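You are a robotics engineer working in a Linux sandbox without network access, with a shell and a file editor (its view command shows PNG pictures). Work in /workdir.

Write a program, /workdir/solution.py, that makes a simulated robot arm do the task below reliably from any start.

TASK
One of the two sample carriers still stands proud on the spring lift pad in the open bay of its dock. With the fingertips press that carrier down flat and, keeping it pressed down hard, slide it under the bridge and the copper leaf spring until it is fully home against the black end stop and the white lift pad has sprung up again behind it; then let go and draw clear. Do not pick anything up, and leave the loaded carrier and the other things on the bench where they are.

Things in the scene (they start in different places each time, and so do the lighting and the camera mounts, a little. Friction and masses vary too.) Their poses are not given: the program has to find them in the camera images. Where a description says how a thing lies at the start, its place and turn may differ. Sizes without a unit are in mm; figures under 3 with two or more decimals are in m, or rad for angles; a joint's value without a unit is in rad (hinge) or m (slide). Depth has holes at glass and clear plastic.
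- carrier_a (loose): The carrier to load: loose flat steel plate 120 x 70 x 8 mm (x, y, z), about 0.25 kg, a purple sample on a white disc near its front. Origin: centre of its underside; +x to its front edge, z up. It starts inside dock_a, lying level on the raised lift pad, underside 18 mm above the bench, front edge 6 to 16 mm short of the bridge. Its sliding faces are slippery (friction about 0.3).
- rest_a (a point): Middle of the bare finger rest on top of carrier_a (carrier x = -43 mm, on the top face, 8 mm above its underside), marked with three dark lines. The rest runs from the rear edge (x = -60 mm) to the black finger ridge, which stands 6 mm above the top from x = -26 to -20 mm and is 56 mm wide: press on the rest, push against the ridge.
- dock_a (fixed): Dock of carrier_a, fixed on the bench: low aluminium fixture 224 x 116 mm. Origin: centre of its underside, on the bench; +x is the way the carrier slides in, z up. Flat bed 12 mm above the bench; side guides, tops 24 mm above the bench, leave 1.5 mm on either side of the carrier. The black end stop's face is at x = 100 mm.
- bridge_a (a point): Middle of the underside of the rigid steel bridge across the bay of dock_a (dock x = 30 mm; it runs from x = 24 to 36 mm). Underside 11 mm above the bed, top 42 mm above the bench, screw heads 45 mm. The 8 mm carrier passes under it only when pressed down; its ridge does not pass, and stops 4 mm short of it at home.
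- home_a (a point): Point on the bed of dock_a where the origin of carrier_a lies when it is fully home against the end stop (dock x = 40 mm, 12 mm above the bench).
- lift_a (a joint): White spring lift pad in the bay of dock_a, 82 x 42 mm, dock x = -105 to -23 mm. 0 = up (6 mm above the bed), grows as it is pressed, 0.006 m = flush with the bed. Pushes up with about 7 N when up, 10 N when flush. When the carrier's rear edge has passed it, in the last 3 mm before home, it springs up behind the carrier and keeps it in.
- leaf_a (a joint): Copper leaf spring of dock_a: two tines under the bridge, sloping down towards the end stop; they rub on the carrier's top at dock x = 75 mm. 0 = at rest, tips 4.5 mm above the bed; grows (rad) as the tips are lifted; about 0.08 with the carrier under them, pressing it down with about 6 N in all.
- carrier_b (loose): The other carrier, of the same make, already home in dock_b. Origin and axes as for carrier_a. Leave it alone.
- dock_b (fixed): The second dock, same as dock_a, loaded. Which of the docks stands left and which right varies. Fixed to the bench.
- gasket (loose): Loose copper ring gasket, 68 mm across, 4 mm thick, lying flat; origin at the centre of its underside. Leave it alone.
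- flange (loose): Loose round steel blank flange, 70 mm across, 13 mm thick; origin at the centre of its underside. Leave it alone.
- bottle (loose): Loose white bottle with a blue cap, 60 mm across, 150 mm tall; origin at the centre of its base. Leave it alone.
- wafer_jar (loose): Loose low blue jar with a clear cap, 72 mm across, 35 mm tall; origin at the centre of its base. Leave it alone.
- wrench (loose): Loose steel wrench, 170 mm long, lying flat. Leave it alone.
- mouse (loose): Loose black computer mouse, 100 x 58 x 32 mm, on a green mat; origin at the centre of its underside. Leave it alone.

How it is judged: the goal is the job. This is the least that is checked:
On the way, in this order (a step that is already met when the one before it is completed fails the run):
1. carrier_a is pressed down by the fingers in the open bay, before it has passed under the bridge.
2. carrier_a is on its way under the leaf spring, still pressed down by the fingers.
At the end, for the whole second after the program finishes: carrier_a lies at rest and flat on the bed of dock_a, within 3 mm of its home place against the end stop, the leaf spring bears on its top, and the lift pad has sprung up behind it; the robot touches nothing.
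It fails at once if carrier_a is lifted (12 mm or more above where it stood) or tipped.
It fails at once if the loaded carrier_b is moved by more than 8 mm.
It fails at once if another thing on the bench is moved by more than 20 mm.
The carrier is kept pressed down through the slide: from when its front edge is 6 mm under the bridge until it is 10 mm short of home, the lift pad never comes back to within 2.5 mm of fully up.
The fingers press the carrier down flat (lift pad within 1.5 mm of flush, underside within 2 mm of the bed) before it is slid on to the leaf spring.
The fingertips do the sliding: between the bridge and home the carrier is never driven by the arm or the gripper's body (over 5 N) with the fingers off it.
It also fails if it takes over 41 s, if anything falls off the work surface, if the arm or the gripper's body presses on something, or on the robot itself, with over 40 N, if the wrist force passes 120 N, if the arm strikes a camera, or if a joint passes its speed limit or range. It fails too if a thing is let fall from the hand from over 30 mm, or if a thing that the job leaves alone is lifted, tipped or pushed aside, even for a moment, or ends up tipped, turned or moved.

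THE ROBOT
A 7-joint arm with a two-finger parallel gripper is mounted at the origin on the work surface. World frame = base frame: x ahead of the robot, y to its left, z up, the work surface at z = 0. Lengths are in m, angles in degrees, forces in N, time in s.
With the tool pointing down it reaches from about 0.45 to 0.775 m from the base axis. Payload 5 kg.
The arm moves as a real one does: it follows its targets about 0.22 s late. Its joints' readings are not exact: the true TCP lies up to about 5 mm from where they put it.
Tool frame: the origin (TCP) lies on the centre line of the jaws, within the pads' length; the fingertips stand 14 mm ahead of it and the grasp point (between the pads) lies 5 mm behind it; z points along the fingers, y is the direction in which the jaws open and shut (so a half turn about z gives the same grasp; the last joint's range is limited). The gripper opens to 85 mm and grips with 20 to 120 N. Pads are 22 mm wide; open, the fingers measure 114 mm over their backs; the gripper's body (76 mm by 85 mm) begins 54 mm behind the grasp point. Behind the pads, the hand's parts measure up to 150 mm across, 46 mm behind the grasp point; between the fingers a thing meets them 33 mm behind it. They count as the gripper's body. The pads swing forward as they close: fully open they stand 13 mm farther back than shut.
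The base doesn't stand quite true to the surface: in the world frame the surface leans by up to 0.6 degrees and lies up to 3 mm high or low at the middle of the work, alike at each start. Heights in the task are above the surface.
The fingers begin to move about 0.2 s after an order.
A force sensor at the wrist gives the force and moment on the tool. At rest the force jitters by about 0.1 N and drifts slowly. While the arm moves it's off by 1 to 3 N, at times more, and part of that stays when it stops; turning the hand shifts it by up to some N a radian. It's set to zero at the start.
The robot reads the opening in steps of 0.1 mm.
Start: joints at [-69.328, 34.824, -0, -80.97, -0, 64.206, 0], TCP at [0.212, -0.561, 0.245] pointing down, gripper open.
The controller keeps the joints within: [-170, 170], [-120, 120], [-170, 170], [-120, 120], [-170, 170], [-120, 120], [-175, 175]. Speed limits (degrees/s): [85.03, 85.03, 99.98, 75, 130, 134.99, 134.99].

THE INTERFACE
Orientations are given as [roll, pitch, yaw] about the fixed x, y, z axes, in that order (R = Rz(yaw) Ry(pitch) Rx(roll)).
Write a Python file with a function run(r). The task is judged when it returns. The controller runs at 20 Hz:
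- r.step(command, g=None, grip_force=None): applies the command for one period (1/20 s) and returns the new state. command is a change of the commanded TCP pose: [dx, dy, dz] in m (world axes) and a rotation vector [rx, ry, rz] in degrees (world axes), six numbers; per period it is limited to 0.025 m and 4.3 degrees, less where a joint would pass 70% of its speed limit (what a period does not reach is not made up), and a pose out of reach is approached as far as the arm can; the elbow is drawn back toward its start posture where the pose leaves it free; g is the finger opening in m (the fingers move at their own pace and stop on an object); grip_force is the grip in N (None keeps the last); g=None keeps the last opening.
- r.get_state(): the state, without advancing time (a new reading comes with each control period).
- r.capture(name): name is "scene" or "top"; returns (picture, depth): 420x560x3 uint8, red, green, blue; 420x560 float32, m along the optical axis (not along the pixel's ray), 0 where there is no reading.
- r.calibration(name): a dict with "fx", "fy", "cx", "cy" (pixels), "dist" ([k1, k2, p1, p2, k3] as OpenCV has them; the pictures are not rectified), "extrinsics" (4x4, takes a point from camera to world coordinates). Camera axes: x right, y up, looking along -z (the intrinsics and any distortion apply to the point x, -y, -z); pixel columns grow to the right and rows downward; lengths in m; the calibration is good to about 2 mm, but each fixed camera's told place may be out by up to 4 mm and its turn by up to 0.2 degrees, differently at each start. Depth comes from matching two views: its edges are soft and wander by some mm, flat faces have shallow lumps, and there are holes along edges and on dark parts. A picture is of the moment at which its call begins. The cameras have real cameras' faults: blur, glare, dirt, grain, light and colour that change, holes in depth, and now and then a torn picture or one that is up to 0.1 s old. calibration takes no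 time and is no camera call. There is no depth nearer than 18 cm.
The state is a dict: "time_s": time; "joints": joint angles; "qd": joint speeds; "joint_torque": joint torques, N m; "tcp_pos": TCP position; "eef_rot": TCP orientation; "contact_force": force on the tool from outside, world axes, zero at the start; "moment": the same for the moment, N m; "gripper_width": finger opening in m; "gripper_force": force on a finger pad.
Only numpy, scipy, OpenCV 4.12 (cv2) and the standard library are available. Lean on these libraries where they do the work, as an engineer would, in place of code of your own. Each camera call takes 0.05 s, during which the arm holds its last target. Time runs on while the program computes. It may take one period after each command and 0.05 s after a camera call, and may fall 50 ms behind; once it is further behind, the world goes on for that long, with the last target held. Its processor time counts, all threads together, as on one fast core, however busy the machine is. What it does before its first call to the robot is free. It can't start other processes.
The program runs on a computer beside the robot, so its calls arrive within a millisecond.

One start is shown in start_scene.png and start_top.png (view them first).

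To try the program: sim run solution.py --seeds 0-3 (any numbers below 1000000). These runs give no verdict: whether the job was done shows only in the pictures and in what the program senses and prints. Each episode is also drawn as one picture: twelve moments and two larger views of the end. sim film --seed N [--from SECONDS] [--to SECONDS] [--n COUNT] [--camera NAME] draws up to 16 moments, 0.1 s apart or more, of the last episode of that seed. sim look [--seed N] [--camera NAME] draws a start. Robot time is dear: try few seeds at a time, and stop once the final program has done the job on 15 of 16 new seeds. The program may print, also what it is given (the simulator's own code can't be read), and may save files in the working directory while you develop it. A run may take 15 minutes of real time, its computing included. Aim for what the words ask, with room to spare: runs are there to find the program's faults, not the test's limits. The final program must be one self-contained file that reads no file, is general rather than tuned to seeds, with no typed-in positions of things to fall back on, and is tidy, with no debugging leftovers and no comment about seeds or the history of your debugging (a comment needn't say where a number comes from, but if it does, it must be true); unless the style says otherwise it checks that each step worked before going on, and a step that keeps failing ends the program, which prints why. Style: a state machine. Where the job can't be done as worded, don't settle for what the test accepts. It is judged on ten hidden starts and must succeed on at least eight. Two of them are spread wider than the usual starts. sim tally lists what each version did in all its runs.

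View /workdir/start_scene.png

View /workdir/start_top.png

```bash
cd /workdir; ls -la; sim --help; sim run --help; sim look --help; sim film --help; nproc; python3 -V
```

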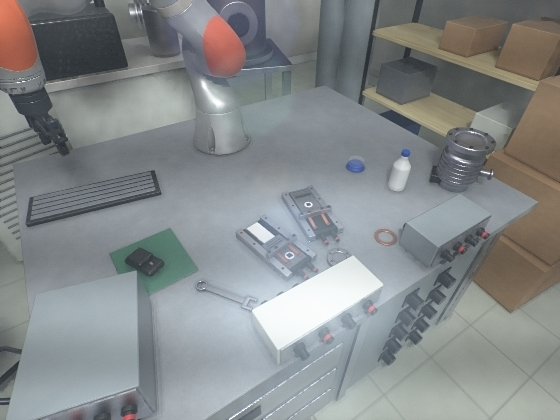

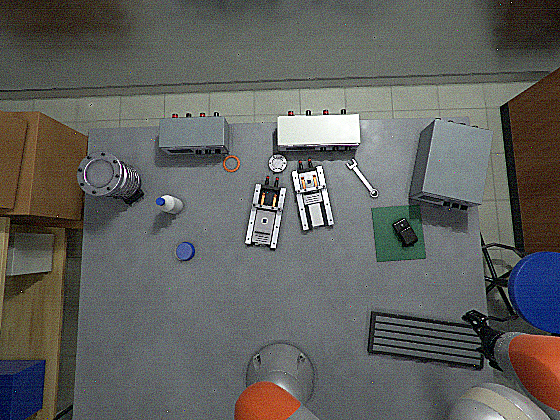

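```text
total 876
drwxr-xr-x  3 agent agent   4096 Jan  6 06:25 .
drwxr-xr-x 23 root  root    4096 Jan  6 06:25 ..
drwxr-xr-x  2 agent agent   4096 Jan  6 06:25 pics
-rw-r--r--  1 agent agent 304368 Jan  1  1970 start_scene.png
-rw-r--r--  1 agent agent 575847 Jan  1  1970 start_top.png
usage: sim [-h] {run,look,film,tally} ...

positional arguments:
  {run,look,film,tally}

options:
  -h, --help            show this help message and exit
usage: sim run [-h] [--seeds SEEDS] [--film] program

positional arguments:
  program

options:
  -h, --help     show this help message and exit
  --seeds SEEDS
  --film
usage: sim look [-h] [--seed SEED] [--camera CAMERA]

options:
  -h, --help       show this help message and exit
  --seed SEED
  --camera CAMERA
usage: sim film [-h] [--seed SEED] [--from START] [--to STOP] [--n N]
                [--camera CAMERA]

options:
  -h, --help       show this help message and exit
  --seed SEED
  --from START
  --to STOP
  --n N
  --camera CAMERA
4
Python 3.13.15
```

```bash
cd /workdir; mkdir -p data; cat > cap.py <<'E'
import numpy as np, pickle, time, os
def run(r):
    out={'state':r.get_state()}
    for n in ('top','scene'):
        out[n+'_cal']=r.calibration(n)
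        out[n]=[r.capture(n) for _ in range(6)]
    k=len(os.listdir('data'))
    import hashlib
    h=hashlib.md5(np.array(out['top_cal']['extrinsics']).tobytes()).hexdigest()[:6]
    pickle.dump(out,open(f'data/{h}.pkl','wb'))
    print(h,out['state'],out['top_cal'],out['scene_cal'])
E
sim run cap.py --seeds 0-3; ls data pics
```

```text
seed 0: ran (1.9 s)
  peaks (forces smoothed over 0.04 s; joint_speed as a share of its limit): {'wrist_N': 0.03, 'joint_speed': 0.0}
  printed:
    9f7c60 {'time_s': 0.0, 'joints': array([-6.93279847e+01,  3.48243344e+01,  1.83159302e-04, -8.09703415e+01,
            5.14495576e-06,  6.42054568e+01,  1.78071003e-04]), 'qd': array([-0.09305226, -0.04317131, -0.0588328 , -0.00721973,  0.01384596,
            0.10846711,  0.0259276 ]), 'joint_torque': array([ 2.59458900e-01, -5.81324105e+01, -3.96166731e-01,  2.38674925e+01,
           -6.31869319e-01,  1.26405262e-02,  1.31135284e-02]), 'tcp_pos': array([ 0.21180861, -0.56135917,  0.24532186]), 'eef_rot': array([-1.79999891e+02,  1.32740423e-04, -6.93280146e+01]), 'contact_force': array([0., 0., 0.]), 'moment': array([-0.00142449, -0.00092141, -0.00214265]), 'gripper_force': 0.0, 'gripper_width': 0.085426} {'fx': 320.55625000000003, 'fy': 320.6525, 'cx': 281.67, 'cy': 203.83875, 'dist': array([-0.0326 ,  0.03686, -0.00016, -0.00024, -0.01284]), 'extrinsics': array([[-0.00589268,  0.99100004, -0.13373181,  0.45680083],
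           [-0.99997938, -0.00549826,  0.00331843, -0.04731712],
           [ 0.00255327,  0.1337486 ,  0.991012  ,  1.17965633],
           [ 0.        ,  0.        ,  0.        ,  1.        ]])} {'fx': 338.82625, 'fy': 338.3625, 'cx': 286.79749999999996, 'cy': 213.6475, 'dist': array([0., 0., 0., 0., 0.]), 'extrinsics': array([[ 5.81351044e-01, -5.75634278e-01,  5.75044470e-01,
             1.19091738e+00],
           [ 8.13652483e-01,  4.11961143e-01, -4.10192216e-01,
            -4.59143189e-01],
           [-7.75276957e-04,  7.06352034e-01,  7.07860299e-01,
             7.71651432e-01],
           [ 0.00000000e+00,  0.00000000e+00,  0.00000000e+00,
             1.00000000e+00]])}
seed 1: ran (1.9 s)
  peaks (forces smoothed over 0.04 s; joint_speed as a share of its limit): {'wrist_N': 0.03, 'joint_speed': 0.0}
  printed:
    92399d {'time_s': 0.0, 'joints': array([-6.93278697e+01,  3.48244398e+01,  2.27979923e-05, -8.09704560e+01,
            3.76277188e-05,  6.42057610e+01, -4.92116399e-05]), 'qd': array([-0.08052343, -0.01135257,  0.10463013,  0.06690022,  0.02460079,
            0.0434327 ,  0.05047386]), 'joint_torque': array([ 2.61372714e-01, -5.81181699e+01, -3.89320756e-01,  2.38844443e+01,
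           -6.19183975e-01,  1.81099136e-02,  1.28905589e-02]), 'tcp_pos': array([ 0.21180748, -0.56135678,  0.24532003]), 'eef_rot': array([-1.79999953e+02,  6.56729859e-04, -6.93278181e+01]), 'contact_force': array([0., 0., 0.]), 'moment': array([ 0.00211439, -0.00483763,  0.00143126]), 'gripper_force': 0.0, 'gripper_width': 0.085426} {'fx': 320.55625000000003, 'fy': 320.6525, 'cx': 281.67, 'cy': 203.83875, 'dist': array([-0.0326 ,  0.03686, -0.00016, -0.00024, -0.01284]), 'extrinsics': array([[-2.00604598e-02,  9.89599271e-01, -1.42445989e-01,
             4.41878137e-01],
           [-9.99797114e-01, -2.01149744e-02,  1.05742406e-03,
            -3.74884490e-02],
           [-1.81887134e-03,  1.42438301e-01,  9.89802012e-01,
             1.20237141e+00],
           [ 0.00000000e+00,  0.00000000e+00,  0.00000000e+00,
             1.00000000e+00]])} {'fx': 338.82625, 'fy': 338.3625, 'cx': 286.79749999999996, 'cy': 213.6475, 'dist': array([0., 0., 0., 0., 0.]), 'extrinsics': array([[ 0.60394988, -0.54441585,  0.58211332,  1.19266911],
           [ 0.79701405,  0.40920895, -0.44420338, -0.48115898],
           [ 0.00362538,  0.73222907,  0.68104878,  0.73519414],
           [ 0.        ,  0.        ,  0.        ,  1.        ]])}
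seed 2: ran (1.9 s)
  peaks (forces smoothed over 0.04 s; joint_speed as a share of its limit): {'wrist_N': 0.03, 'joint_speed': 0.0}
  printed:
    fb3a7c {'time_s': 0.0, 'joints': array([-6.93277149e+01,  3.48244437e+01,  9.67537719e-05, -8.09703522e+01,
           -8.74767210e-05,  6.42058532e+01,  2.74211371e-05]), 'qd': array([ 0.0460349 ,  0.0228319 ,  0.06346943, -0.06968165,  0.01402413,
           -0.00028415,  0.02398945]), 'joint_torque': array([ 2.59201994e-01, -5.81312412e+01, -4.10604456e-01,  2.38673371e+01,
           -6.27967955e-01,  1.36070153e-02, -2.28992997e-03]), 'tcp_pos': array([ 0.21180928, -0.56135649,  0.24532065]), 'eef_rot': array([ 1.79999976e+02,  6.49181796e-04, -6.93276248e+01]), 'contact_force': array([0., 0., 0.]), 'moment': array([ 0.0005325 ,  0.0027781 , -0.00151306]), 'gripper_force': 0.0, 'gripper_width': 0.085426} {'fx': 320.55625000000003, 'fy': 320.6525, 'cx': 281.67, 'cy': 203.83875, 'dist': array([-0.0326 ,  0.03686, -0.00016, -0.00024, -0.01284]), 'extrinsics': array([[ 0.01494196,  0.9904423 , -0.13711593,  0.451569  ],
           [-0.99950036,  0.01861496,  0.02554444, -0.01957519],
           [ 0.0278527 ,  0.13666574,  0.99022558,  1.20539068],
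           [ 0.        ,  0.        ,  0.        ,  1.        ]])} {'fx': 338.82625, 'fy': 338.3625, 'cx': 286.79749999999996, 'cy': 213.6475, 'dist': array([0., 0., 0., 0., 0.]), 'extrinsics': array([[ 0.57560812, -0.56947486,  0.5868336 ,  1.21080707],
           [ 0.81747048,  0.41866376, -0.39555362, -0.45460374],
           [-0.02042812,  0.70740302,  0.70651515,  0.75930499],
           [ 0.        ,  0.        ,  0.        ,  1.        ]])}
seed 3: ran (1.9 s)
  peaks (forces smoothed over 0.04 s; joint_speed as a share of its limit): {'wrist_N': 0.03, 'joint_speed': 0.0}
  printed:
    ca2fc9 {'time_s': 0.0, 'joints': array([-6.93278264e+01,  3.48244230e+01, -1.80957918e-05, -8.09703653e+01,
            1.92389682e-04,  6.42057004e+01,  6.36801990e-05]), 'qd': array([ 0.00131219,  0.03974147, -0.0047838 , -0.04973313, -0.02748515,
           -0.07373281,  0.01281639]), 'joint_torque': array([ 2.73659913e-01, -5.81251599e+01, -4.03169596e-01,  2.38543319e+01,
           -6.28338185e-01,  2.18726158e-02,  1.58626326e-02]), 'tcp_pos': array([ 0.21180856, -0.56135751,  0.24532078]), 'eef_rot': array([-1.79999837e+02,  4.88719778e-04, -6.93279887e+01]), 'contact_force': array([0., 0., 0.]), 'moment': array([-0.00140722, -0.00195629, -0.00299151]), 'gripper_force': 0.0, 'gripper_width': 0.085426} {'fx': 320.55625000000003, 'fy': 320.6525, 'cx': 281.67, 'cy': 203.83875, 'dist': array([-0.0326 ,  0.03686, -0.00016, -0.00024, -0.01284]), 'extrinsics': array([[ 0.02317462,  0.9939038 , -0.1077876 ,  0.46483775],
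           [-0.99969703,  0.02214432, -0.01074591, -0.03649731],
           [-0.00829351,  0.10800398,  0.99411587,  1.206667  ],
           [ 0.        ,  0.        ,  0.        ,  1.        ]])} {'fx': 338.82625, 'fy': 338.3625, 'cx': 286.79749999999996, 'cy': 213.6475, 'dist': array([0., 0., 0., 0., 0.]), 'extrinsics': array([[ 0.58024222, -0.5698334 ,  0.58190108,  1.20938564],
           [ 0.81440784,  0.41268305, -0.40796148, -0.4704956 ],
           [-0.00767064,  0.71062128,  0.70353291,  0.76044976],
           [ 0.        ,  0.        ,  0.        ,  1.        ]])}
4 run
data:
92399d.pkl
9f7c60.pkl
ca2fc9.pkl
fb3a7c.pkl

pics:
```

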